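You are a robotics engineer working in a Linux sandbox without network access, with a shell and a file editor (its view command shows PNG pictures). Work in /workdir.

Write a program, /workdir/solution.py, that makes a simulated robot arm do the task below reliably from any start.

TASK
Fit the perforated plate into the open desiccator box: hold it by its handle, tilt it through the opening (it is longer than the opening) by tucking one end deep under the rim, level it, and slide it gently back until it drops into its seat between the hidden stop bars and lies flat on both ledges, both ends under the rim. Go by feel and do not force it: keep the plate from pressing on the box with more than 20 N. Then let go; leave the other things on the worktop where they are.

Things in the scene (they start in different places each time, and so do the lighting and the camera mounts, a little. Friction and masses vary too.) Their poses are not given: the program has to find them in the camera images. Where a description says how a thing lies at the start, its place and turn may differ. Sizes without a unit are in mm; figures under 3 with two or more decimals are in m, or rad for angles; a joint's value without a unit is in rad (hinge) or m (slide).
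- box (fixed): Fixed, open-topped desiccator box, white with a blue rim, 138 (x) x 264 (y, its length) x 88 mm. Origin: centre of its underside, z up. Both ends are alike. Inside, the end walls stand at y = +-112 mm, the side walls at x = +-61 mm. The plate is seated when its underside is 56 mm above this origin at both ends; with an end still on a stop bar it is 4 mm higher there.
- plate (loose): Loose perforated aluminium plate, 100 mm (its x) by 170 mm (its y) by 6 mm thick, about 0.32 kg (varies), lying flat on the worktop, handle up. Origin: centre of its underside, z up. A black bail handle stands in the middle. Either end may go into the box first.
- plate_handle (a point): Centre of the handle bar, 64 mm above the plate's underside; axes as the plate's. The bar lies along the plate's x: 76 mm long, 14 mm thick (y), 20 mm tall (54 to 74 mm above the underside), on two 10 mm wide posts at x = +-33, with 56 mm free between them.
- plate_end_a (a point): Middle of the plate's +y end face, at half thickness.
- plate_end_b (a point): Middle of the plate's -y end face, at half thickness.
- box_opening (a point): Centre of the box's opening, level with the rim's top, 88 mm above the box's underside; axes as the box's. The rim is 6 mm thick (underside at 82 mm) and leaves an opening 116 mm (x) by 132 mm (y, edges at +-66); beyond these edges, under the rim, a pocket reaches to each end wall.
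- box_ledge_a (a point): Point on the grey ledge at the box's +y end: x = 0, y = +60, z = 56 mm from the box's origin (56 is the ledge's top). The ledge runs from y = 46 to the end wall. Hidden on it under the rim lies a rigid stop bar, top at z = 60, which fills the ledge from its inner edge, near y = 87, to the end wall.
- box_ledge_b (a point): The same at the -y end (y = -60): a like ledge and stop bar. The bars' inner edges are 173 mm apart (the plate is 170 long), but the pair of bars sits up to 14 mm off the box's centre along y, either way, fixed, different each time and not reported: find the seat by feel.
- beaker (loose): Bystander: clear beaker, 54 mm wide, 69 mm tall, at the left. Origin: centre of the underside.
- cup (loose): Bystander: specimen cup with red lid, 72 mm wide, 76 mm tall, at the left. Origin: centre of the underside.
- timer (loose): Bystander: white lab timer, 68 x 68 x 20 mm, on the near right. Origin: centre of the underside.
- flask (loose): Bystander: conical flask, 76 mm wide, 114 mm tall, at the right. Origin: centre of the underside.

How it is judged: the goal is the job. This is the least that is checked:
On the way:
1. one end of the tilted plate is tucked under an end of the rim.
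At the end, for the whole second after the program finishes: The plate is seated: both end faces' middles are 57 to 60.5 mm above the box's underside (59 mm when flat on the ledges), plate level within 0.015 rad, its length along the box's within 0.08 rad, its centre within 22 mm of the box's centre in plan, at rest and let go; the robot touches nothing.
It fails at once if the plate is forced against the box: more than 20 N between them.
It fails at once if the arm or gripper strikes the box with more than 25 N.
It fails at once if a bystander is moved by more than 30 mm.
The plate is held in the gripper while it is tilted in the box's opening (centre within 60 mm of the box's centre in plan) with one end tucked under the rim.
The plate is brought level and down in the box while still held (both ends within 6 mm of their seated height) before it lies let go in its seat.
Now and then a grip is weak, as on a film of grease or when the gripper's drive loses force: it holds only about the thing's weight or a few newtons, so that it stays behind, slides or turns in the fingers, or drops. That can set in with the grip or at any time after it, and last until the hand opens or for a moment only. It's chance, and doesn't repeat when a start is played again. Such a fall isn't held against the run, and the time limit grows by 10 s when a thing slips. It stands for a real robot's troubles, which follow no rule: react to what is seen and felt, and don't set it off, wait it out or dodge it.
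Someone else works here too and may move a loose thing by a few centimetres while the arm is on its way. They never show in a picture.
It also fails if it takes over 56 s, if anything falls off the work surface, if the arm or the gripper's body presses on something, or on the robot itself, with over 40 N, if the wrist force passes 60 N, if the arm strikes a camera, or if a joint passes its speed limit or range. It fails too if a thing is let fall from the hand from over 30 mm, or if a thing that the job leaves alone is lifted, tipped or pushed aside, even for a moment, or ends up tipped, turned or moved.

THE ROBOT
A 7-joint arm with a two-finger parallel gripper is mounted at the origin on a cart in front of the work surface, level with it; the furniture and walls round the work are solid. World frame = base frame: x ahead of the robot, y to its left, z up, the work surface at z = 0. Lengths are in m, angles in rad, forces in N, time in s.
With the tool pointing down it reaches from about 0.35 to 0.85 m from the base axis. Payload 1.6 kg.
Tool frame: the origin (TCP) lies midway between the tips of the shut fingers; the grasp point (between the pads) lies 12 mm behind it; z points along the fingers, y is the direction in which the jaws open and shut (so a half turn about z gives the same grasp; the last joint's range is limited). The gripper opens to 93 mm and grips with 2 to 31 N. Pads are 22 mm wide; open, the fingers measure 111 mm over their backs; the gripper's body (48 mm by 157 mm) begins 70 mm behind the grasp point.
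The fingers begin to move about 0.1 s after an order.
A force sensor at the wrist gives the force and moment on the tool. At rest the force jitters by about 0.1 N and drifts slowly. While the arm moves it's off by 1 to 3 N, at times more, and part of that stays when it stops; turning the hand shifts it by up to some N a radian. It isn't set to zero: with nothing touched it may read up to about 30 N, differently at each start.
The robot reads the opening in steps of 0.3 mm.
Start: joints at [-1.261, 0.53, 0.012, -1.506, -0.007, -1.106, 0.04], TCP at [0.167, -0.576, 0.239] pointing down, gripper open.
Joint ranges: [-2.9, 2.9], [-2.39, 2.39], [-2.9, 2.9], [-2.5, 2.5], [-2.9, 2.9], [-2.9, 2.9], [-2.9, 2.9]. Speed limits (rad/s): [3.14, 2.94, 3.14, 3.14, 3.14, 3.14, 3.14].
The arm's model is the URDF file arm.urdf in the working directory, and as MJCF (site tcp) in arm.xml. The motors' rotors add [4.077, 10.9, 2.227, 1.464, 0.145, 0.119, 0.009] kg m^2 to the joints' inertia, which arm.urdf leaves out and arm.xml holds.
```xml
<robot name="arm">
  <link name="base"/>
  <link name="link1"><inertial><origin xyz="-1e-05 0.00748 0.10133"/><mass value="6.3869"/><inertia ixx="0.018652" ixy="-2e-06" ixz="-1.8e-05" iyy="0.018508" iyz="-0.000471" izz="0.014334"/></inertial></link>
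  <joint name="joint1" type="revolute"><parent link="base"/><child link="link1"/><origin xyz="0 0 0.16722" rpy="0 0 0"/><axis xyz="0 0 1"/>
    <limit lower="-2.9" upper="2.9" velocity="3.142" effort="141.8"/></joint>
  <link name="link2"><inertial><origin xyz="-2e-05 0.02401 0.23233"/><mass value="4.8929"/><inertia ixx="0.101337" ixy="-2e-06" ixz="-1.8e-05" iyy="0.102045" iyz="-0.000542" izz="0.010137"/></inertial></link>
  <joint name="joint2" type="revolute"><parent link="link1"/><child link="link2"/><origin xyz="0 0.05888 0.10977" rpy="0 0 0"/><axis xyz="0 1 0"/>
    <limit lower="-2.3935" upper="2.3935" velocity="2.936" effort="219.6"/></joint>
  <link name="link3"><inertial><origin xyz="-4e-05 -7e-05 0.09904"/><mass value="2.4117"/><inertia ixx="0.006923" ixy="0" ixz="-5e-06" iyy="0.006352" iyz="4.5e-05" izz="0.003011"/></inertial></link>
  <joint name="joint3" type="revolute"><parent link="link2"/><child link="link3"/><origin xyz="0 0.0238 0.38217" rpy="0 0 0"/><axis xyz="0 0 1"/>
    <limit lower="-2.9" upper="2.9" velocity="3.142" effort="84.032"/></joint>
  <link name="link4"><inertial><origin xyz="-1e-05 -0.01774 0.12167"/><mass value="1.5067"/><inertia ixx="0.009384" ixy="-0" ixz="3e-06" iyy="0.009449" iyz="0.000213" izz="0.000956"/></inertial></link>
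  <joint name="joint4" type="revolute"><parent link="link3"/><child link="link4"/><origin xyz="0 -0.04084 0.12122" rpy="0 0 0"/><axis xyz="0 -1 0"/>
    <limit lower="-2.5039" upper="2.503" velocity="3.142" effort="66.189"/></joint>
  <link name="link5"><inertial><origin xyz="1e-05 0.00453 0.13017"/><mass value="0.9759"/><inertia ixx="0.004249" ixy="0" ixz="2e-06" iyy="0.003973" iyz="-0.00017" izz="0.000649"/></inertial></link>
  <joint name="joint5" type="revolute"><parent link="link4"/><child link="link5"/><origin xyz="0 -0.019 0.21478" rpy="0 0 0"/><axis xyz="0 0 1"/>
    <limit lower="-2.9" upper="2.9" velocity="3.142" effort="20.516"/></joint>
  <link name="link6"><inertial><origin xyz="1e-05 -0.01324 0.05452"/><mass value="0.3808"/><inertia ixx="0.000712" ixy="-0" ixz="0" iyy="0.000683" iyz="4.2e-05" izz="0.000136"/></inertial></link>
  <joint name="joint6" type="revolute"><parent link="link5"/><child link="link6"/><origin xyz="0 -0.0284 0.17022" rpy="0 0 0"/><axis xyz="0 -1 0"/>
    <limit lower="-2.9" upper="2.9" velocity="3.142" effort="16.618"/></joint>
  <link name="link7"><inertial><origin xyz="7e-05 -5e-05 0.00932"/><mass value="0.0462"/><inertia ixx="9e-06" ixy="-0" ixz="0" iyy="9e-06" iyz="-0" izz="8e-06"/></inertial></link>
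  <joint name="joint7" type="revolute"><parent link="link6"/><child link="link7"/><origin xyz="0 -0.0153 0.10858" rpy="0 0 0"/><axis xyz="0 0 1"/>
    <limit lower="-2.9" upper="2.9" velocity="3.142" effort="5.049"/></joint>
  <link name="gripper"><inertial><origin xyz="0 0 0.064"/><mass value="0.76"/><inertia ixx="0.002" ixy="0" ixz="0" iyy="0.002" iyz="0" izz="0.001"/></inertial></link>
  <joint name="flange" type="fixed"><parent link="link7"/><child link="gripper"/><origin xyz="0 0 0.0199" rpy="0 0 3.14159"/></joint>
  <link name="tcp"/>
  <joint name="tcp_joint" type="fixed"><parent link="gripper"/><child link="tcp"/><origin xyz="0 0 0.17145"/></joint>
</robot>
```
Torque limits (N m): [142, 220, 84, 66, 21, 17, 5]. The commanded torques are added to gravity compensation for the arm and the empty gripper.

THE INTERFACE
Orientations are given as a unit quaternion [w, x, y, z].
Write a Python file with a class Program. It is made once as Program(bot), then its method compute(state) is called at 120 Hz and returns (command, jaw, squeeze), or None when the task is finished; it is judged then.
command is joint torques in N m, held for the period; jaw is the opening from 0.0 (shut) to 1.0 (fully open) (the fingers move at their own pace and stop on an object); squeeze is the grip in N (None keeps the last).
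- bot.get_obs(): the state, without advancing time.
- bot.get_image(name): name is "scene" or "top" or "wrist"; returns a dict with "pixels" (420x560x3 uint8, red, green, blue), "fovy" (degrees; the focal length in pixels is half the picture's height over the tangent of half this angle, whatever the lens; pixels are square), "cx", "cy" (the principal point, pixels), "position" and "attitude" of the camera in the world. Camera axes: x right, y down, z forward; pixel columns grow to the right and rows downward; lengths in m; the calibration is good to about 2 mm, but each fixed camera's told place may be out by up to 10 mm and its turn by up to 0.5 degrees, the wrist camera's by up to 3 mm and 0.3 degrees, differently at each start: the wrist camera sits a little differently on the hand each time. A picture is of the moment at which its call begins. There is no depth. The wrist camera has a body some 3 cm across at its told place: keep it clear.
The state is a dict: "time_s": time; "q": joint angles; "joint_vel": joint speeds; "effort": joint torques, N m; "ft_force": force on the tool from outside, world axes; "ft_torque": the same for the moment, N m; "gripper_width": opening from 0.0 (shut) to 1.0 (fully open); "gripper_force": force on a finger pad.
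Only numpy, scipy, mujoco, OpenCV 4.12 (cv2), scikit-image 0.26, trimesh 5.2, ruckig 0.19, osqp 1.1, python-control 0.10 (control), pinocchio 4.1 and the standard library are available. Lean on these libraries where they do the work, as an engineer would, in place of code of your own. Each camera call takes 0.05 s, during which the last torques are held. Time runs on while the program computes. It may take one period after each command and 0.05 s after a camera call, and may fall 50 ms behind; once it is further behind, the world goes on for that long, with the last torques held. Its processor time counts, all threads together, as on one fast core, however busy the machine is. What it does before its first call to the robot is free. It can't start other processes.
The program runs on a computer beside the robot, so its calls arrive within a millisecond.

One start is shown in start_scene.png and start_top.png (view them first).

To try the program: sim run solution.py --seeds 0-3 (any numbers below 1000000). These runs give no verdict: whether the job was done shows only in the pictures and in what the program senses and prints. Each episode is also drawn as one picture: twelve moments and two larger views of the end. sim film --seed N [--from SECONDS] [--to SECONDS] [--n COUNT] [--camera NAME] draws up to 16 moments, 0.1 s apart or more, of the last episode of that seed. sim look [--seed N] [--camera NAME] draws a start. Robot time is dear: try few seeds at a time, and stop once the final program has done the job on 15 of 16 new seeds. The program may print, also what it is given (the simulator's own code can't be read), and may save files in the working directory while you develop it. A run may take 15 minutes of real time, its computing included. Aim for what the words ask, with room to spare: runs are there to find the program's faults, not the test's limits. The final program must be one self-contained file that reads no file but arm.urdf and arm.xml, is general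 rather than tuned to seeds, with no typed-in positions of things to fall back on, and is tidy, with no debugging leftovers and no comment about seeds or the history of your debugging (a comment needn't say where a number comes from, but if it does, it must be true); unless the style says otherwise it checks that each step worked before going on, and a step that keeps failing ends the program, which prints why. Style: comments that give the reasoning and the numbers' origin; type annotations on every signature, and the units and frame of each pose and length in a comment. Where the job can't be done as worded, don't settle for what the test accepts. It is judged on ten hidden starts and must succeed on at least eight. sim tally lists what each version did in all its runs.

```bash
cd /workdir; ls -la; cat arm.xml; sim --help; nproc
```

View /workdir/start_scene.png

View /workdir/start_top.png

```text
total 616
drwxr-xr-x  3 agent agent   4096 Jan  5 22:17 .
drwxr-xr-x 23 root  root    4096 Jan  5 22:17 ..
-rw-r--r--  1 agent agent   3467 Jan  1  1970 arm.urdf
-rw-r--r--  1 agent agent   2404 Jan  1  1970 arm.xml
drwxr-xr-x  2 agent agent   4096 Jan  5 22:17 pics
-rw-r--r--  1 agent agent 292552 Jan  1  1970 start_scene.png
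-rw-r--r--  1 agent agent 314593 Jan  1  1970 start_top.png
<mujoco model="arm">
  <compiler angle="radian" eulerseq="XYZ"/>
  <worldbody>
    <body name="link1" pos="0 0 0.16722" euler="0 0 0">
      <joint name="joint1" axis="0 0 1" range="-2.9 2.9" armature="4.08"/>
      <inertial pos="-1e-05 0.00748 0.10133" mass="6.3869" fullinertia="0.018652 0.018508 0.014334 -2e-06 -1.8e-05 -0.000471"/>
      <body name="link2" pos="0 0.05888 0.10977" euler="0 0 0">
        <joint name="joint2" axis="0 1 0" range="-2.3935 2.3935" armature="10.9"/>
        <inertial pos="-2e-05 0.02401 0.23233" mass="4.8929" fullinertia="0.101337 0.102045 0.010137 -2e-06 -1.8e-05 -0.000542"/>
        <body name="link3" pos="0 0.0238 0.38217" euler="0 0 0">
          <joint name="joint3" axis="0 0 1" range="-2.9 2.9" armature="2.23"/>
          <inertial pos="-4e-05 -7e-05 0.09904" mass="2.4117" fullinertia="0.006923 0.006352 0.003011 0 -5e-06 4.5e-05"/>
          <body name="link4" pos="0 -0.04084 0.12122" euler="0 0 0">
            <joint name="joint4" axis="0 -1 0" range="-2.5039 2.503" armature="1.46"/>
            <inertial pos="-1e-05 -0.01774 0.12167" mass="1.5067" fullinertia="0.009384 0.009449 0.000956 -0 3e-06 0.000213"/>
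            <body name="link5" pos="0 -0.019 0.21478" euler="0 0 0">
              <joint name="joint5" axis="0 0 1" range="-2.9 2.9" armature="0.145"/>
              <inertial pos="1e-05 0.00453 0.13017" mass="0.9759" fullinertia="0.004249 0.003973 0.000649 0 2e-06 -0.00017"/>
              <body name="link6" pos="0 -0.0284 0.17022" euler="0 0 0">
                <joint name="joint6" axis="0 -1 0" range="-2.9 2.9" armature="0.119"/>
                <inertial pos="1e-05 -0.01324 0.05452" mass="0.3808" fullinertia="0.000712 0.000683 0.000136 -0 0 4.2e-05"/>
                <body name="link7" pos="0 -0.0153 0.10858" euler="0 0 0">
                  <joint name="joint7" axis="0 0 1" range="-2.9 2.9" armature="0.00913"/>
                  <inertial pos="7e-05 -5e-05 0.00932" mass="0.0462" fullinertia="9e-06 9e-06 8e-06 -0 0 -0"/>
                  <body name="gripper" pos="0 0 0.0199" euler="0 0 3.14159">
                    <inertial pos="0 0 0.064" mass="0.76" diaginertia="0.002 0.002 0.001"/>
                    <site name="tcp" pos="0 0 0.17145"/>
                  </body>
                </body>
              </body>
            </body>
          </body>
        </body>
      </body>
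    </body>
  </worldbody>
</mujoco>usage: sim [-h] {run,look,film,tally} ...

positional arguments:
  {run,look,film,tally}

options:
  -h, --help            show this help message and exit
4
```

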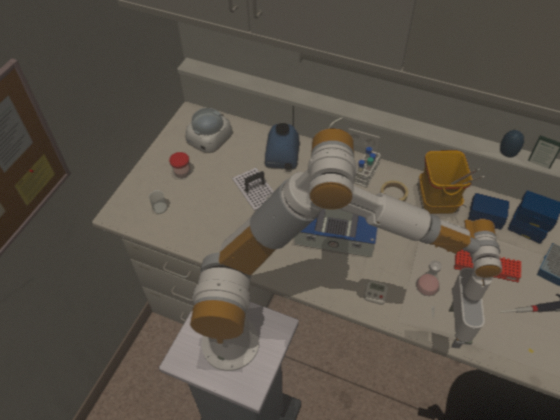

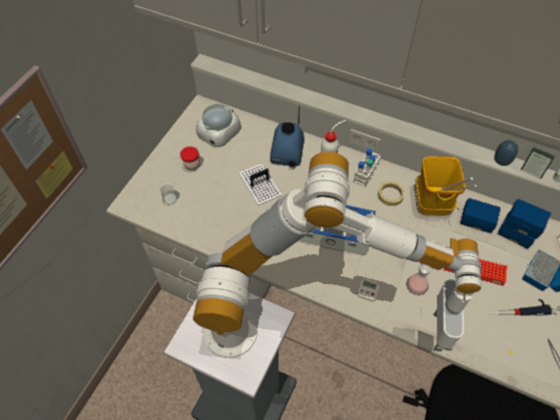

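```bash
cd /workdir; for c in run look film tally; do sim $c --help; done; ls pics; sim look --seed 1 --camera wrist; sim look --seed 2; sim look --seed 3 --camera top
```

```text
usage: sim run [-h] [--seeds SEEDS] [--film] program

positional arguments:
  program

options:
  -h, --help     show this help message and exit
  --seeds SEEDS
  --film
usage: sim look [-h] [--seed SEED] [--camera CAMERA]

options:
  -h, --help       show this help message and exit
  --seed SEED
  --camera CAMERA
usage: sim film [-h] [--seed SEED] [--from START] [--to STOP] [--n N]
                [--camera CAMERA]

options:
  -h, --help       show this help message and exit
  --seed SEED
  --from START
  --to STOP
  --n N
  --camera CAMERA
usage: sim tally [-h] [program]

positional arguments:
  program

options:
  -h, --help  show this help message and exit
picture: /workdir/pics/look_1.png
picture: /workdir/pics/look_2.png
picture: /workdir/pics/look_3.png
```

View /workdir/pics/look_1.png

View /workdir/pics/look_2.png

View /workdir/pics/look_3.png

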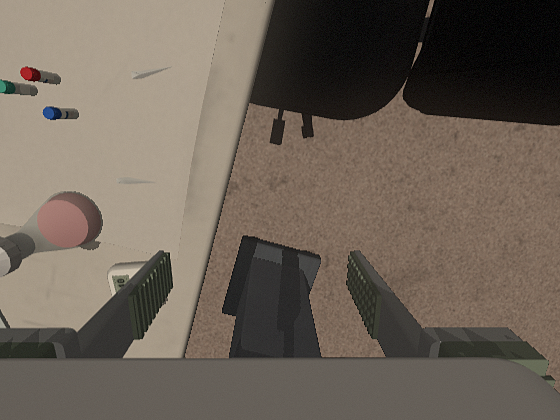

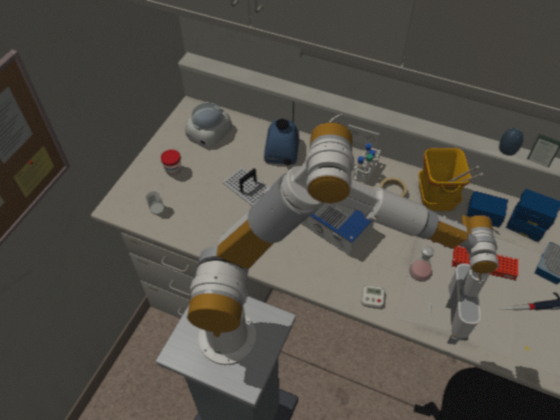

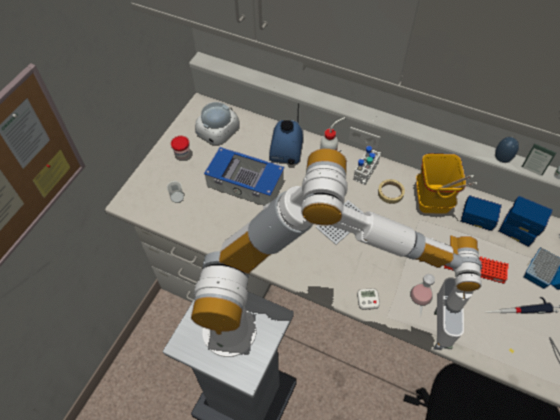

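```bash
cd /workdir; mkdir -p dev; for s in 4 5 6 7 8 9; do sim look --seed $s --camera top >/dev/null; done
python -c "
import cv2,numpy as np
ims=[cv2.resize(cv2.imread(f'pics/look_{s}.png')[90:330,120:460],None,fx=1.7,fy=1.7) for s in range(4,10)]
cv2.imwrite('dev/m.png',np.vstack([np.hstack(ims[:3]),np.hstack(ims[3:])]))"
cat > dev/probe0.py <<'E'
import numpy as np, mujoco
from scipy.spatial.transform import Rotation as Rot
np.set_printoptions(precision=4,suppress=True)
class Program:
    def __init__(s,bot):
        m=mujoco.MjModel.from_xml_path('arm.xml');d=mujoco.MjData(m)
        o=bot.get_obs();print(o)
        d.qpos[:]=o['q'];mujoco.mj_forward(m,d);p=d.site_xpos[0];R=d.site_xmat[0].reshape(3,3)
        print(p,R)
        for n in ['scene','top','wrist']:
            im=bot.get_image(n);print(n,{k:v for k,v in im.items() if k!='pixels'})
        Rc=Rot.from_quat(im['attitude'],scalar_first=True).as_matrix()
        print(R.T@(im['position']-p),R.T@Rc)
    def compute(s,st): return None
E
sim run dev/probe0.py --seeds 0
```

View /workdir/dev/m.png

```text
seed 0: ran (1.45 s)
  peaks (forces smoothed over 0.04 s; joint_speed as a share of its limit): {'wrist_N': 0.02, 'joint_speed': 0.0}
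  printed:
    {'time_s': 0.0, 'q': array([-1.2608,  0.5307,  0.0119, -1.5062, -0.0066, -1.1061,  0.0404]), 'joint_vel': array([-0.0011, -0.0005, -0.0009, -0.    ,  0.0005,  0.0017,  0.0002]), 'effort': array([ -0.0034, -29.2704,  -1.2709,   8.6027,  -0.4142,   0.0055,
             0.0036]), 'ft_force': array([  6.5753,  12.8737, -21.5785]), 'ft_torque': array([ 0.4362, -0.0174,  0.1212]), 'gripper_force': 0.0, 'gripper_width': 0.9986376314095688}
    [ 0.1674 -0.5759  0.2379] [[ 0.279  -0.9603 -0.0003]
     [-0.9603 -0.279   0.0013]
     [-0.0013 -0.0001 -1.    ]]
    scene {'fovy': 41.1010177904098, 'cx': 286.05519030157535, 'cy': 213.44732777219713, 'position': array([-0.578 , -0.4338,  1.5482]), 'attitude': array([-0.2663,  0.7835, -0.5362,  0.1666])}
    top {'fovy': 42.431538781762185, 'cx': 280.26824974732386, 'cy': 209.67223021228983, 'position': array([-0.4968, -0.4134,  1.6375]), 'attitude': array([-0.2466,  0.8061, -0.514 ,  0.1586])}
    wrist {'fovy': 68.1196343320983, 'cx': 271.5035436304665, 'cy': 208.78516098633716, 'position': array([ 0.1834, -0.6491,  0.3889]), 'attitude': array([-0.0195, -0.1399,  0.9802,  0.1384])}
    [ 0.0746  0.005  -0.1512] [[ 0.0007 -0.9613 -0.2756]
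     [ 1.      0.0008 -0.0002]
     [ 0.0004 -0.2756  0.9613]]
1 run
```

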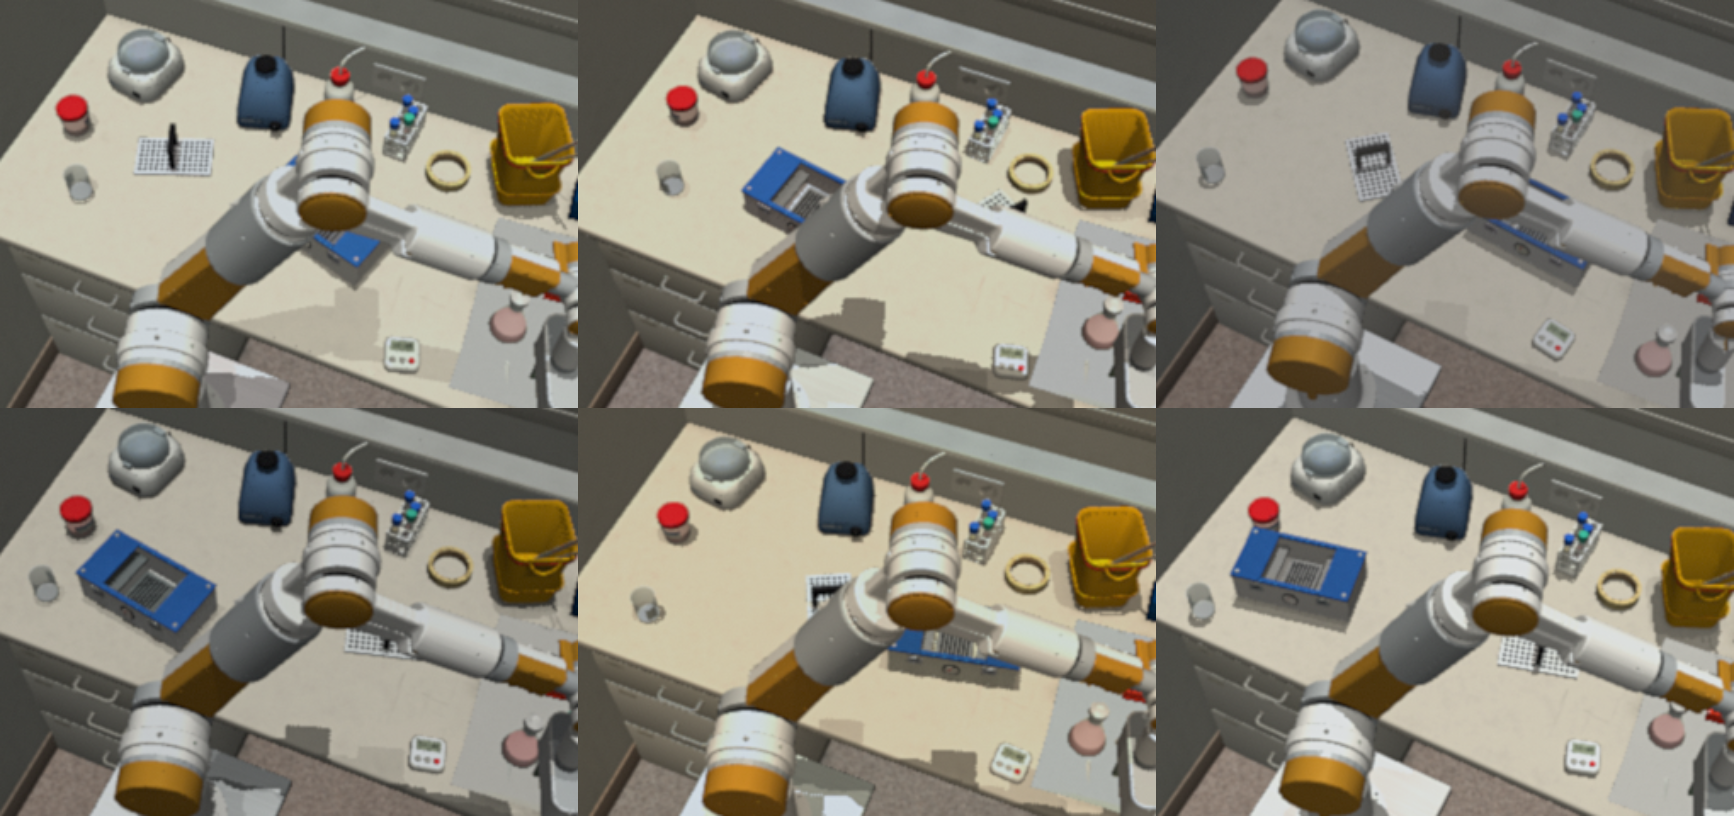

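```bash
cd /workdir; sim look --seed 0 --camera top; cp pics/look_0.png dev/top0.png; sim look --seed 0 --camera scene; cp pics/look_0.png dev/scene0.png
cat > dev/g.py <<'E'
import cv2,numpy as np
from scipy.spatial.transform import Rotation as Rot
C={'scene':(41.101,286.055,213.447,[-0.578,-0.4338,1.5482],[-0.2663,0.7835,-0.5362,0.1666]),'top':(42.4315,280.268,209.672,[-0.4968,-0.4134,1.6375],[-0.2466,0.8061,-0.514,0.1586])}
def P(n):
    fv,cx,cy,p,q=C[n];f=210/np.tan(np.radians(fv/2));K=np.array([[f,0,cx],[0,f,cy],[0,0,1]]);R=Rot.from_quat(q,scalar_first=True).as_matrix()
    return K@np.c_[R.T,-R.T@p]
out=[]
for n in C:
    im=cv2.resize(cv2.convertScaleAbs(cv2.imread(f'dev/{n}0.png'),alpha=1.3),None,fx=2,fy=2)
    for x in np.arange(.2,1.01,.1):
        for y in np.arange(-.6,.61,.1):
            u=P(n)@[x,y,0,1];u=(u[:2]/u[2]*2).astype(int);cv2.circle(im,tuple(u),2,(0,0,255) if abs(y)>.01 and abs(x-.5)>.01 else (0,255,0),-1)
    out.append(im)
cv2.imwrite('dev/m.png',np.vstack([o[:600] for o in out]))
E
python dev/g.py
```

View /workdir/dev/m.png

```text
picture: /workdir/pics/look_10.png
picture: /workdir/pics/look_11.png
cp: cannot stat 'pics/look_0.png': No such file or directory
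cp: cannot stat 'pics/look_0.png': No such file or directory
[ WARN:0@0.193] global loadsave.cpp:275 findDecoder imread_('dev/scene0.png'): can't open/read file: check file path/integrity
Traceback (most recent call last):
  File "/workdir/dev/g.py", line 9, in <module>
    im=cv2.resize(cv2.convertScaleAbs(cv2.imread(f'dev/{n}0.png'),alpha=1.3),None,fx=2,fy=2)
cv2.error: OpenCV(4.12.0) /io/opencv/modules/imgproc/src/resize.cpp:4208: error: (-215:Assertion failed) !ssize.empty() in function 'resize'
```

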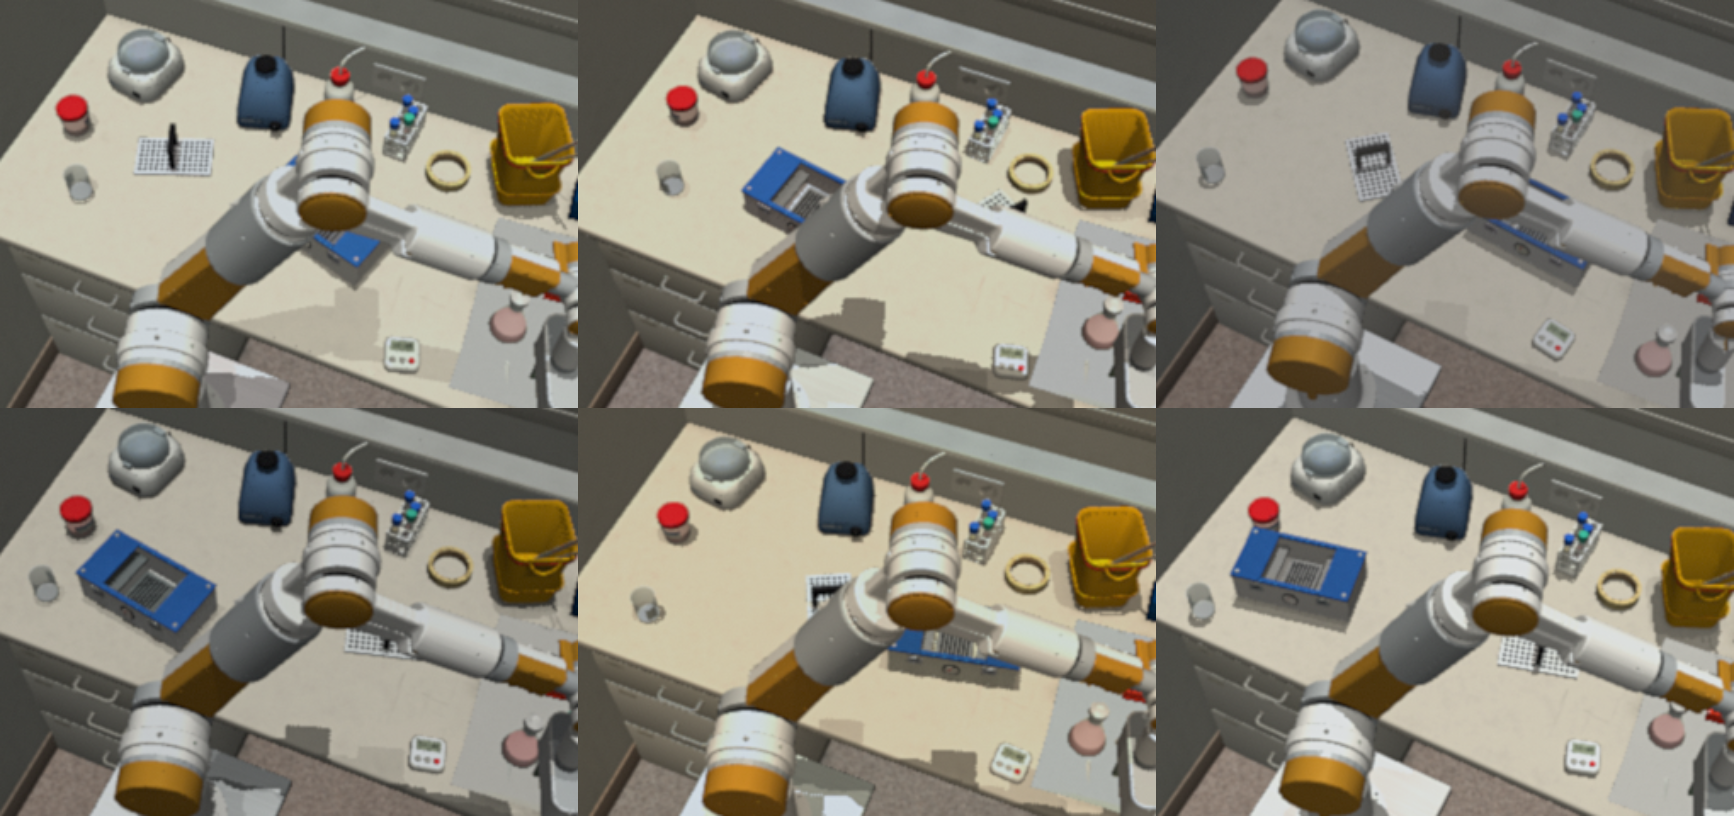

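```bash
cd /workdir; cp pics/look_10.png dev/top0.png; cp pics/look_11.png dev/scene0.png; python dev/g.py
```

View /workdir/dev/m.png

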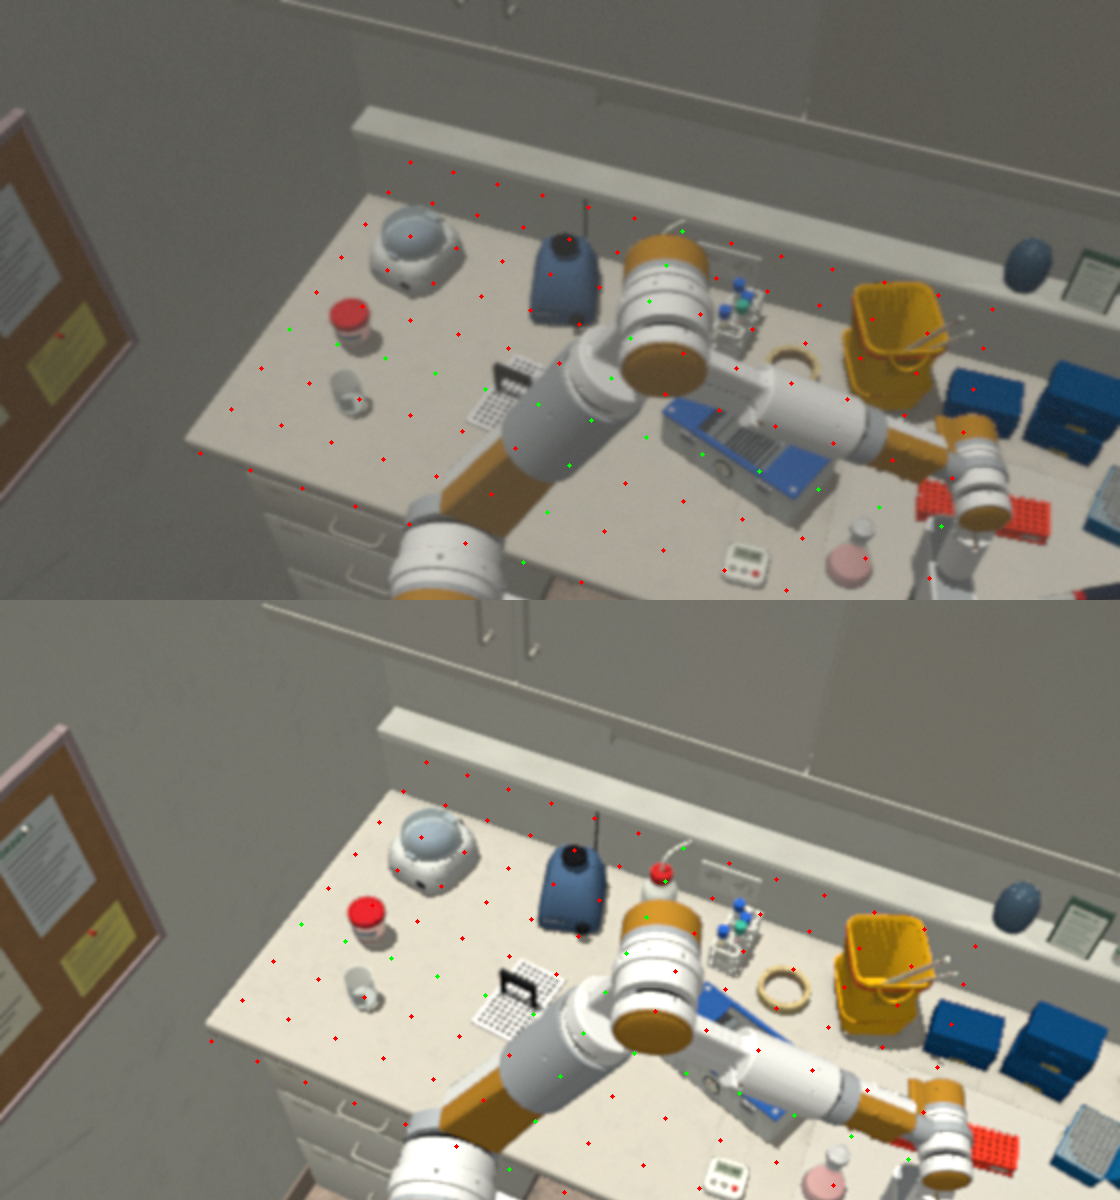

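```bash
cd /workdir; cat >> dev/g.py <<'E'
for a,b in [((805,117),(808,172)),((511,12),(532,52)),((369,107),(395,108)),((370,195),(390,191))]:
    X=cv2.triangulatePoints(P('scene'),P('top'),np.array(a)/2.,np.array(b)/2.);print((X[:3]/X[3]).ravel())
M=P('top');d=np.linalg.solve(M[:,:3],[263/2,3,1]);c=np.array(C['top'][3]);print(c+d*(0.64-c[1])/d[1])
E
python dev/g.py
```

```text
[ 0.69759762 -0.24618776  0.56206831]
[0.67054104 0.17474783 0.64793389]
[1.02050717 0.6826619  0.10360978]
[ 0.95045048  0.67883556 -0.07359539]
[0.66309166 0.64       0.58949177]
```

```bash
cd /workdir; cat > dev/probe1.py <<'E'
import numpy as np, mujoco, pickle, time
from scipy.spatial.transform import Rotation as Rot
np.set_printoptions(precision=4,suppress=True,linewidth=150)
DT=1/120
def down(yaw): return Rot.from_euler('z',yaw).as_matrix()@np.diag([1.,-1,-1])
class Program:
    def __init__(s,bot):
        s.m=mujoco.MjModel.from_xml_path('arm.xml');s.d=mujoco.MjData(s.m);s.m.opt.gravity[:]=0
        s.bot=bot;s.st=bot.get_obs();s.qr=s.st['q'].copy();s.vr=np.zeros(7);s.ar=np.zeros(7);s.I=np.zeros(7)
        s.log=[];s.ims=[];s.g=s.run();s.jaw=1.
    def fk(s,q):
        s.d.qpos[:]=q;mujoco.mj_kinematics(s.m,s.d);mujoco.mj_comPos(s.m,s.d);J=np.zeros((6,7));mujoco.mj_jacSite(s.m,s.d,J[:3],J[3:],0)
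        return s.d.site_xpos[0].copy(),s.d.site_xmat[0].reshape(3,3).copy(),J
    def ik(s,p,R,q):
        q=q.copy()
        for i in range(30):
            pp,RR,J=s.fk(q);e=np.r_[p-pp,Rot.from_matrix(R@RR.T).as_rotvec(),-q[2]]
            dq=np.linalg.solve(np.r_[J,np.eye(7)[2:3]],e);q+=dq/max(1,abs(dq).max()/.3)
            if abs(dq).max()<1e-6:break
        return q
    def mv(s,p,R,T):
        q0=s.qr.copy();q1=s.ik(np.array(p),R,q0);t0=s.st['time_s'];print(q1)
        while s.st['time_s']-t0<T+.5:
            u=min(1,(s.st['time_s']-t0)/T)
            s.qr=q0+(q1-q0)*(10*u**3-15*u**4+6*u**5);s.vr=(q1-q0)*30*u*u*(1-u)**2/T;s.ar=(q1-q0)*(60*u-180*u*u+120*u**3)/T/T
            yield
        print('err',s.st['q']-q1)
    def snap(s):
        im=s.bot.get_image('wrist');im['q']=s.st['q'];s.ims.append(im);yield
    def run(s):
        for n in ['top','scene']:
            s.ims.append(s.bot.get_image(n));yield
        for p,y,T in [([.48,0,.28],0,2),([.48,-.22,.2],0,1.2),([.5,-.22,.2],1.5,1.5),([.48,.2,.15],0,2),([.48,.2,.12],1.3,1.5),([.48,.16,.12],1.3,3)]:
            yield from s.mv(p,down(y),T);yield from s.snap()
        pickle.dump((s.log,s.ims),open('dev/p1.pkl','wb'))
    def compute(s,st):
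        s.st=st
        try: next(s.g)
        except StopIteration: return None
        st=s.bot.get_obs()
        s.d.qpos[:]=st['q'];s.d.qvel[:]=s.vr;mujoco.mj_forward(s.m,s.d);M=np.zeros((7,7))
        for i in range(7): mujoco.mj_mulM(s.m,s.d,M[i],np.eye(7)[i])
        e=s.qr-st['q'];w=25
        s.I+=M@(w*w*e)*DT*4
        tau=M@(s.ar+w*w*e+1.6*w*(s.vr-st['joint_vel']))+s.d.qfrc_bias+s.I
        s.log.append(dict(st,qr=s.qr.copy(),vr=s.vr.copy(),ff=M@s.ar+s.d.qfrc_bias,tau=tau,M=M))
        return tau,s.jaw,20.
E
time sim run dev/probe1.py --seeds 0
cat > dev/v1.py <<'E'
import pickle,numpy as np,cv2
log,ims=pickle.load(open('dev/p1.pkl','rb'))
I=[i['pixels'][...,::-1] for i in ims[2:]]
cv2.imwrite('dev/m.png',np.vstack([np.hstack(I[:3]),np.hstack(I[3:6])]))
E
python dev/v1.py; python -c "import matplotlib"
```

View /workdir/dev/m.png

```text
seed 0: ran (16.03 s, 0.07 s of it while the program computed)
  peaks (forces smoothed over 0.04 s; joint_speed as a share of its limit): {'wrist_N': 0.87, 'joint_speed': 0.7}
  printed:
    [ 0.0435  0.281   0.     -1.7784  0.     -1.0822  0.0435]
    err [ 0.0002 -0.     -0.0001 -0.0001 -0.      0.      0.0001]
    [-0.3902  0.4502  0.     -1.7617  0.     -0.9296 -0.3902]
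    err [-0.0001  0.     -0.0001  0.     -0.      0.0001 -0.0061]
    [-0.3763  0.4799  0.     -1.7105 -0.     -0.9512 -1.8763]
    err [ 0.      0.      0.      0.      0.0002  0.     -0.0075]
    [ 0.4349  0.5039  0.     -1.8364  0.     -0.8013  0.4349]
    err [ 0.0001  0.      0.     -0.      0.0002  0.      0.008 ]
    [ 0.4349  0.5486  0.     -1.8619  0.     -0.7312 -0.8651]
    err [ 0.0001  0.      0.     -0.      0.0002  0.     -0.0085]
    [ 0.363   0.5292  0.     -1.9009  0.     -0.7115 -0.937 ]
    err [-0.     -0.     -0.     -0.     -0.0003  0.     -0.0001]
seed 0 drawn, picture: /workdir/pics/film_2_0.png
1 run

real	0m10.607s
user	0m0.012s
sys	0m0.012s
```

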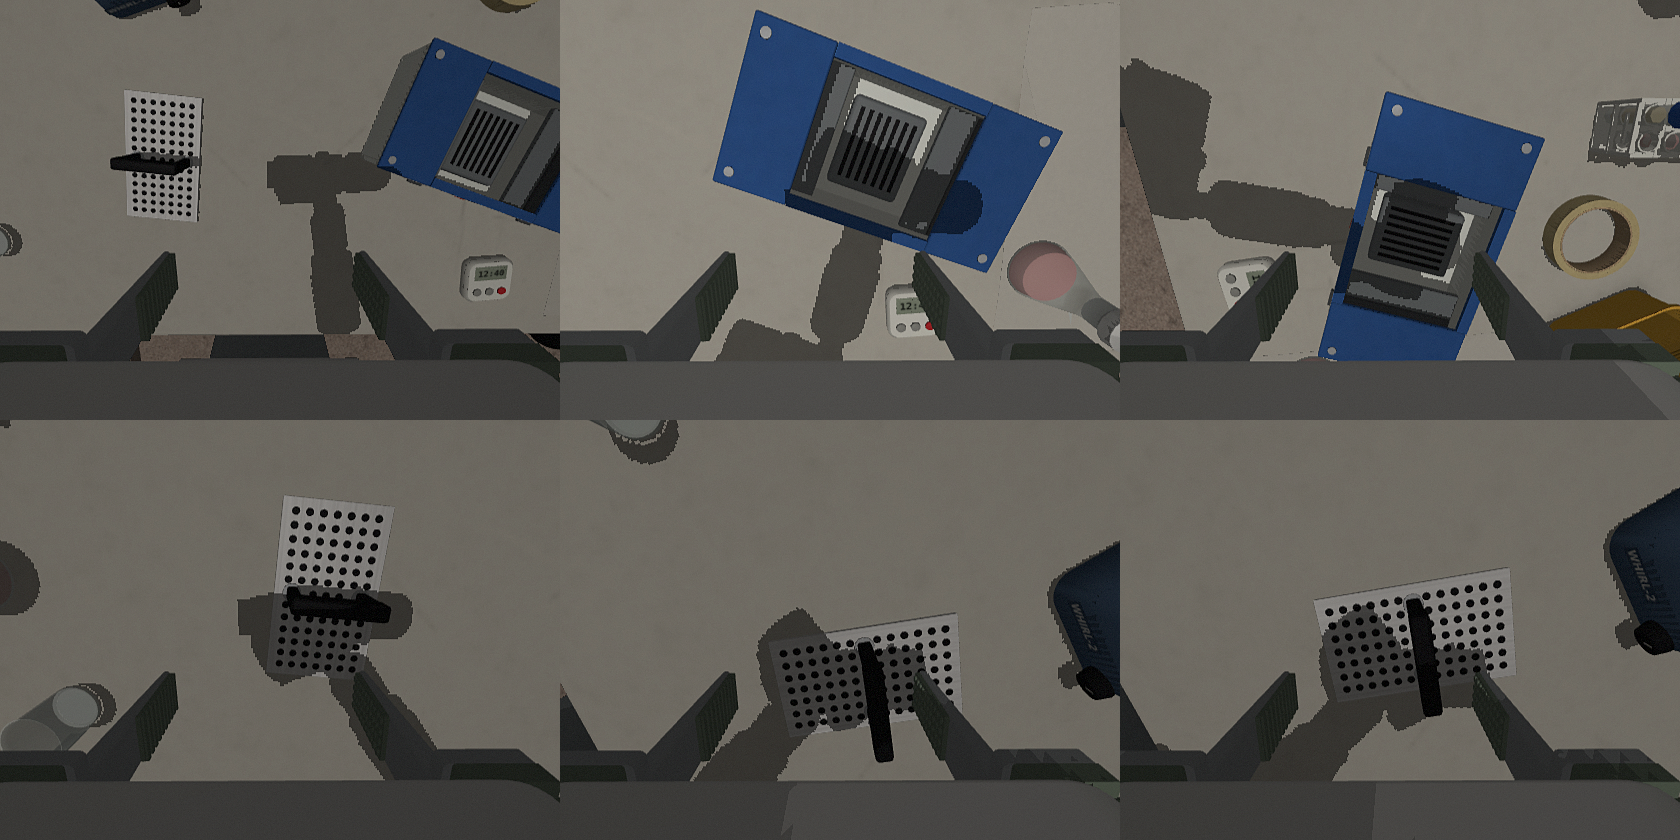

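```bash
cd /workdir; cat > dev/v2.py <<'E'
import pickle,numpy as np,cv2,matplotlib;matplotlib.use('Agg');import matplotlib.pyplot as plt
from scipy.spatial.transform import Rotation as Rot
log,ims=pickle.load(open('dev/p1.pkl','rb'))
A=lambda k:np.array([l[k] for l in log]);t=A('time_s')
f,a=plt.subplots(4,3,figsize=(18,13));a=a.ravel()
for j in range(7): a[j].plot(A('joint_vel')[:,j],(A('tau')-A('ff'))[:,j],'.-',ms=2,lw=.3);a[j].grid()
a[7].plot(t,A('q')-A('qr'));a[7].legend(range(1,8));a[8].plot(t,A('ft_force')-A('ft_force')[0]);a[9].plot(t,A('ft_torque')-A('ft_torque')[0]);a[10].plot(t,A('joint_vel'));a[11].plot(t[1:],np.diff(t))
plt.tight_layout();plt.savefig('dev/p.png',dpi=90)
print(np.diag(log[-1]['M']),A('q')[-20:].std(0),A('joint_vel')[-20:].std(0))
def rect(im,c,z,h=.16,s=2500):
    f=210/np.tan(np.radians(im['fovy']/2));K=np.array([[f,0,im['cx']],[0,f,im['cy']],[0,0,1]]);R=Rot.from_quat(im['attitude'],scalar_first=True).as_matrix()
    B=np.array([[0,-1/s,c[0]+h],[-1/s,0,c[1]+h],[0,0,z]]);B[:,2]-=im['position']
    return cv2.warpPerspective(im['pixels'][...,::-1],K@R.T@B,(800,800),flags=cv2.WARP_INVERSE_MAP|cv2.INTER_CUBIC)
cv2.imwrite('dev/m.png',cv2.convertScaleAbs(np.hstack([rect(ims[3],(.52,-.22),.088),rect(ims[5],(.5,.15),.006,.1,4000)]),alpha=1.6))
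E
python dev/v2.py
```

View /workdir/dev/m.png

View /workdir/dev/p.png

```text
[5.09700526e+00 1.27531523e+01 2.62006170e+00 1.92100613e+00
 1.62447533e-01 1.51622999e-01 1.01380003e-02] [4.34053847e-06 4.40510502e-06 4.57595944e-06 4.78287879e-06
 4.60922201e-06 4.06217515e-06 3.88692728e-06] [0.00060331 0.00059598 0.00047919 0.00051377 0.00055467 0.00048684
 0.0005154 ]
```

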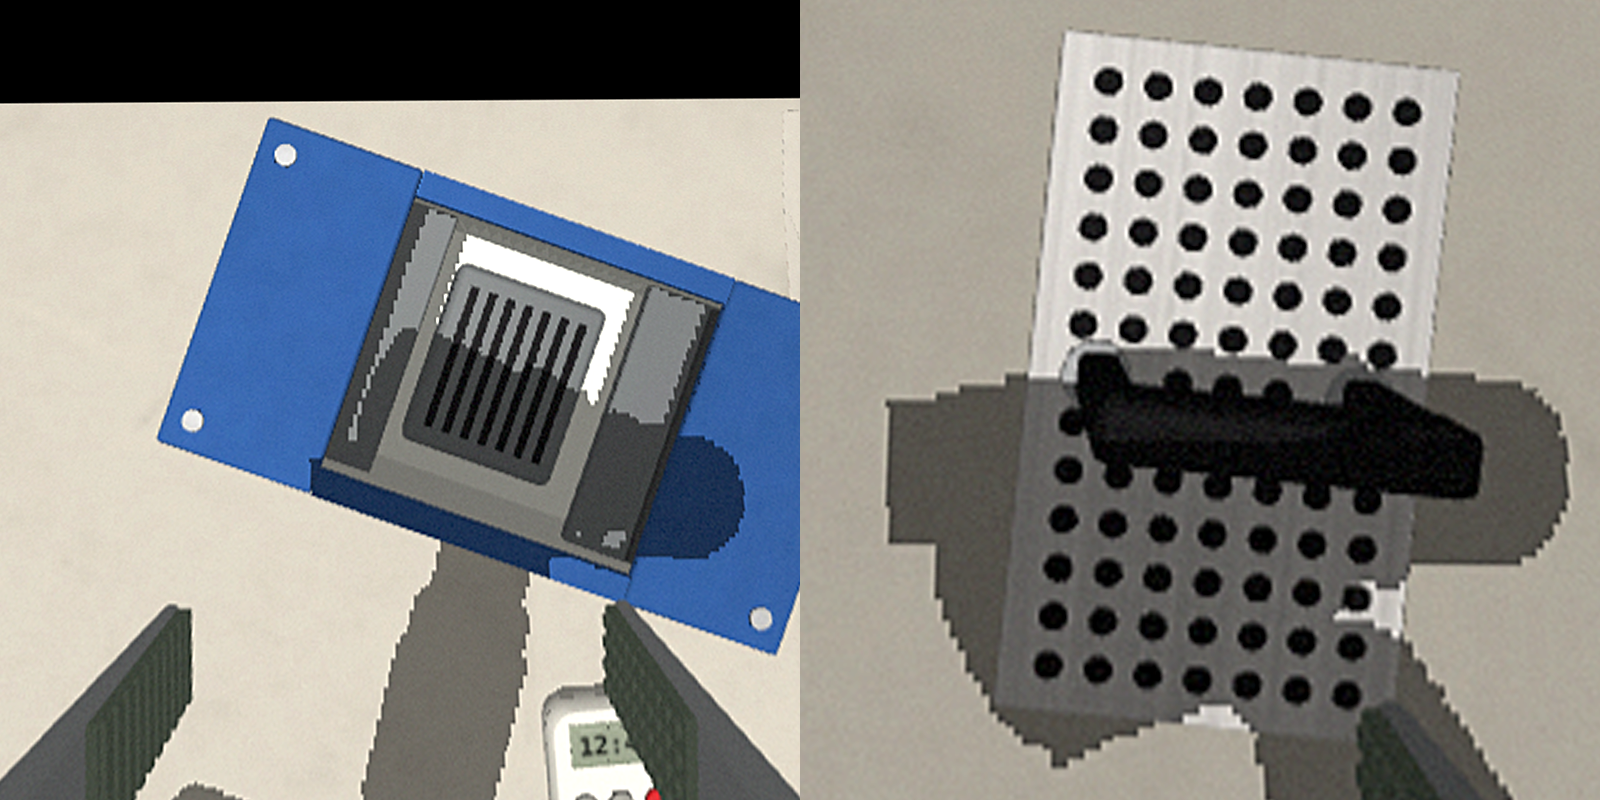

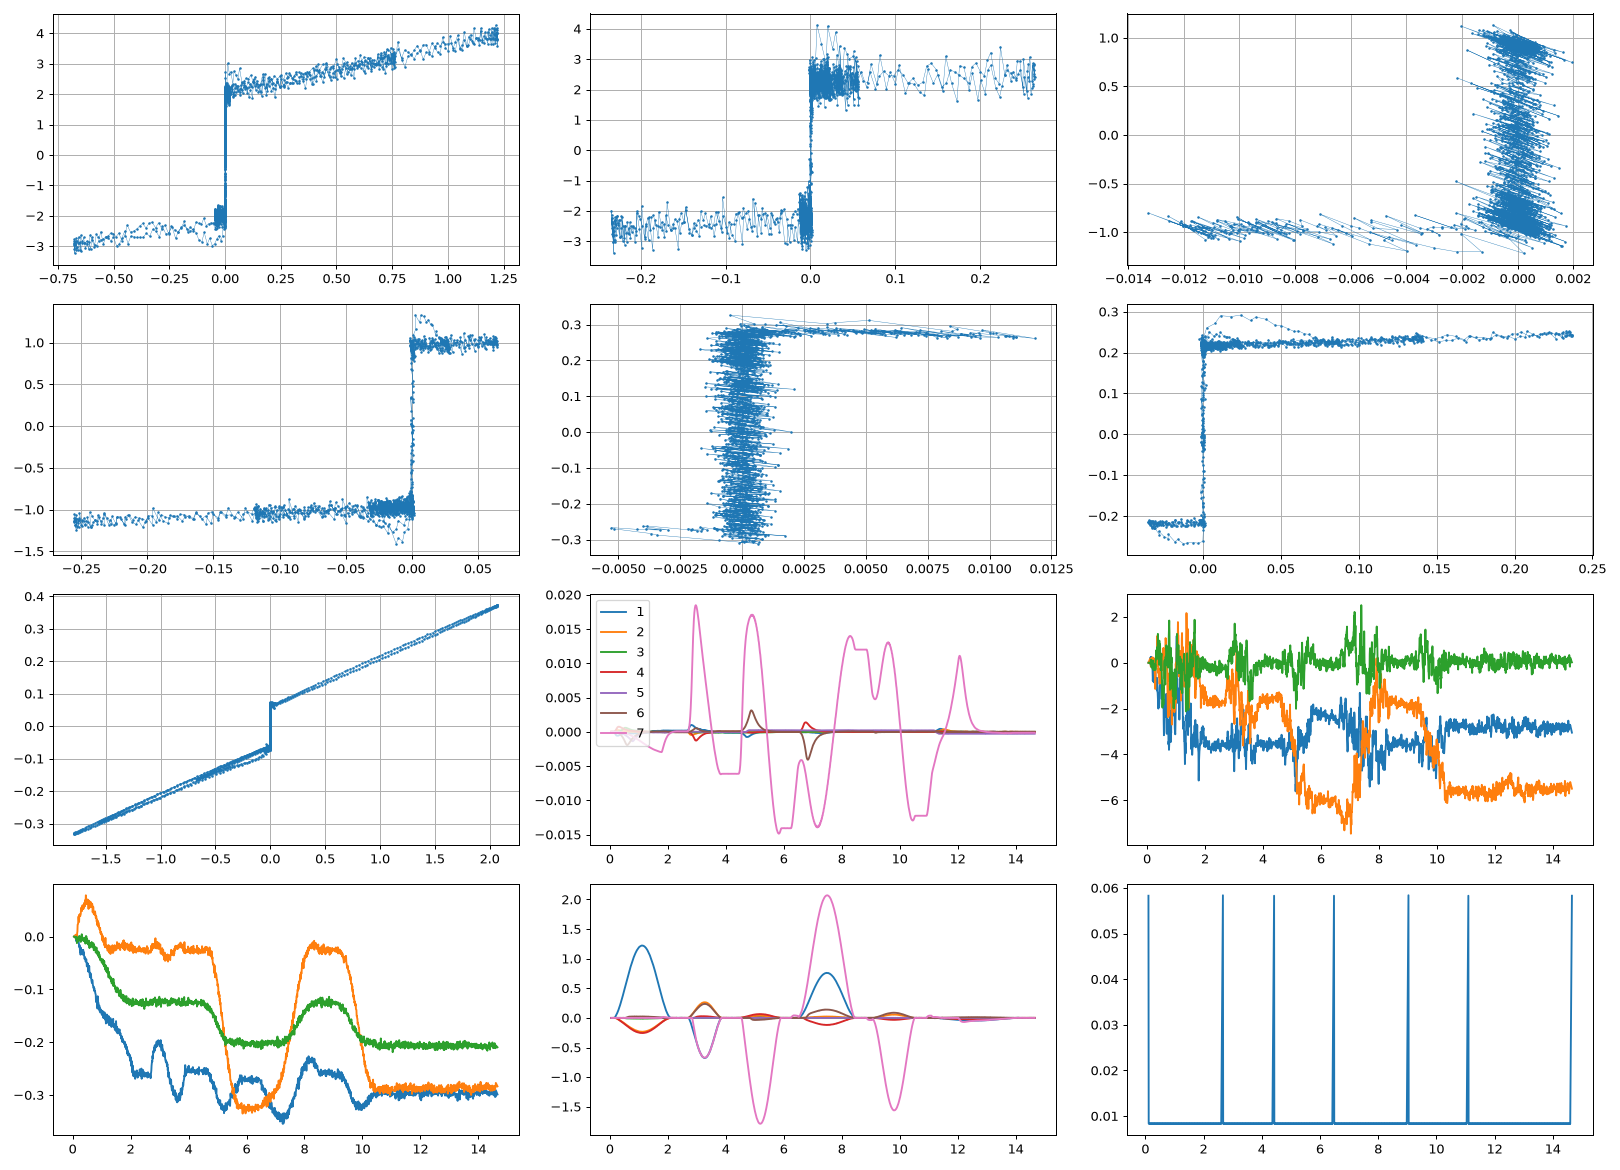

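```bash
cd /workdir; cat > dev/ba.py <<'E'
import pickle,numpy as np,cv2,time,mujoco
from scipy.spatial.transform import Rotation as Rot
from scipy.spatial import cKDTree
from scipy.optimize import least_squares
np.set_printoptions(precision=4,suppress=True,linewidth=150)
log,ims=pickle.load(open('dev/p1.pkl','rb'))
def holes(px):
    g=cv2.GaussianBlur(cv2.cvtColor(px,cv2.COLOR_RGB2GRAY),(0,0),.6)
    bg=cv2.morphologyEx(g,cv2.MORPH_CLOSE,np.ones((15,15),np.uint8))
    dark=1-(g+4.)/(bg+4.)
    n,lab,st,c=cv2.connectedComponentsWithStats((dark>.4).astype(np.uint8),connectivity=4)
    w,h,a=st[:,2],st[:,3],st[:,4]
    ok=(a>=6)&(np.maximum(w,h)<=16)&(a>.55*w*h)&(np.maximum(w,h)<2*np.minimum(w,h))
    return c[ok]
def lattice(P):
    tr=cKDTree(P);D,N=tr.query(P,9);best=None
    for s in np.argsort(np.linalg.norm(P[N].mean(1)-P,axis=1)/D[:,1])[:4]:
        v=P[N[s,1:]]-P[s];a=v[0];cs=np.abs(v@a)/D[s,1:]/D[s,1];b=v[np.argmax(cs<.7)]
        if a[0]*b[1]-a[1]*b[0]>0:b=-b
        H=np.vstack([np.c_[a,b,P[s]],[0,0,1]])
        for r in (1,2,4,7,12,12):
            G=cv2.perspectiveTransform(P[None],np.linalg.inv(H))[0];I=np.round(G)
            ok=(np.abs(G-I).max(1)<(.25 if r<12 else .12))&(np.abs(I).max(1)<=r)
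            if ok.sum()<6:break
            H=cv2.findHomography(I[ok],P[ok])[0]
        if best is None or ok.sum()>len(best[0]):best=(I[ok],P[ok])
    return best
m=mujoco.MjModel.from_xml_path('arm.xml');d=mujoco.MjData(m)
V=[]
for k in (2,5,6,7):
    im=ims[k];t=time.time();I,P=lattice(holes(im['pixels']));print(time.time()-t,len(I),np.ptp(I,axis=0))
    I-=(I.max(0)+I.min(0))/2
    if np.ptp(I[:,0])>7:I=np.c_[I[:,1],-I[:,0]]
    f=210/np.tan(np.radians(im['fovy']/2));K=np.array([[f,0,im['cx']],[0,f,im['cy']],[0,0,1]]);R=Rot.from_quat(im['attitude'],scalar_first=True).as_matrix()
    _,r,t=cv2.solvePnP(np.c_[I*[.0125,.17/14],np.full(len(I),.006)],P,K,None,flags=cv2.SOLVEPNP_SQPNP)
    e=(Rot.from_matrix(R)*Rot.from_rotvec(r.ravel())).as_euler('xyz');print(im['position']+R@t.ravel(),e)
    if e[2]<0:I=-I
    d.qpos[:]=im['q'];mujoco.mj_kinematics(m,d);Rt=d.site_xmat[0].reshape(3,3);print('mount',Rt.T@(im['position']-d.site_xpos[0]),Rot.from_matrix(Rt.T@R).as_rotvec())
    V.append((I,P,K,R,im['position']))
def res(x):
    o=[]
    for I,P,K,R,p in V:
        X=Rot.from_euler('z',x[2]).apply(np.c_[I*x[3:5]/1e3,np.full(len(I),.006)])+[x[0],x[1],0]
        c=Rot.from_rotvec(x[8:11]).apply((X-p)@R)+x[5:8];u=c[:,:2]/c[:,2:]
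        if len(x)>11:u=u*(1+x[11]*(u*u).sum(1,keepdims=True))
        o.append(u*K[0,0]+K[:2,2]-P)
    return np.vstack(o).ravel()
for n in(6,7):
    s=least_squares(res,np.r_[.5,.14,1.47,12.5,12.14,np.zeros(n)],loss='soft_l1',f_scale=.3,x_scale='jac');print(s.x,s.fun.std())
E
python dev/ba.py
```

```text
0.00927114486694336 73 [12.  6.]
[0.5027 0.1432 0.0031] [-0.0024 -0.0055 -1.6732]
mount [ 0.0746  0.005  -0.1512] [-0.2189 -0.2194  1.5589]
0.00384521484375 72 [ 6. 12.]
[0.5032 0.1435 0.0014] [ 0.002  -0.013   1.4667]
mount [ 0.0746  0.005  -0.1512] [-0.2189 -0.2194  1.5589]
0.004117250442504883 70 [ 6. 12.]
[0.5049 0.1426 0.0018] [-0.0036  0.0077 -1.6741]
mount [ 0.0746  0.005  -0.1512] [-0.2189 -0.2194  1.5589]
0.004185676574707031 82 [12.  8.]
[0.5036 0.1299 0.0017] [ 0.0052 -0.0037  1.4676]
mount [ 0.0746  0.005  -0.1512] [-0.2189 -0.2193  1.5589]
[ 0.5087  0.1357  1.4293 13.0787 13.0859  0.0092  0.0273  0.022   0.0706 -0.0392 -0.0479] 2.440244921685727
[ 0.5079  0.1354  1.4184 13.4878 13.2442  0.0142  0.038   0.0192  0.1076 -0.0532 -0.0628 -0.1734] 2.2915326202718616
```

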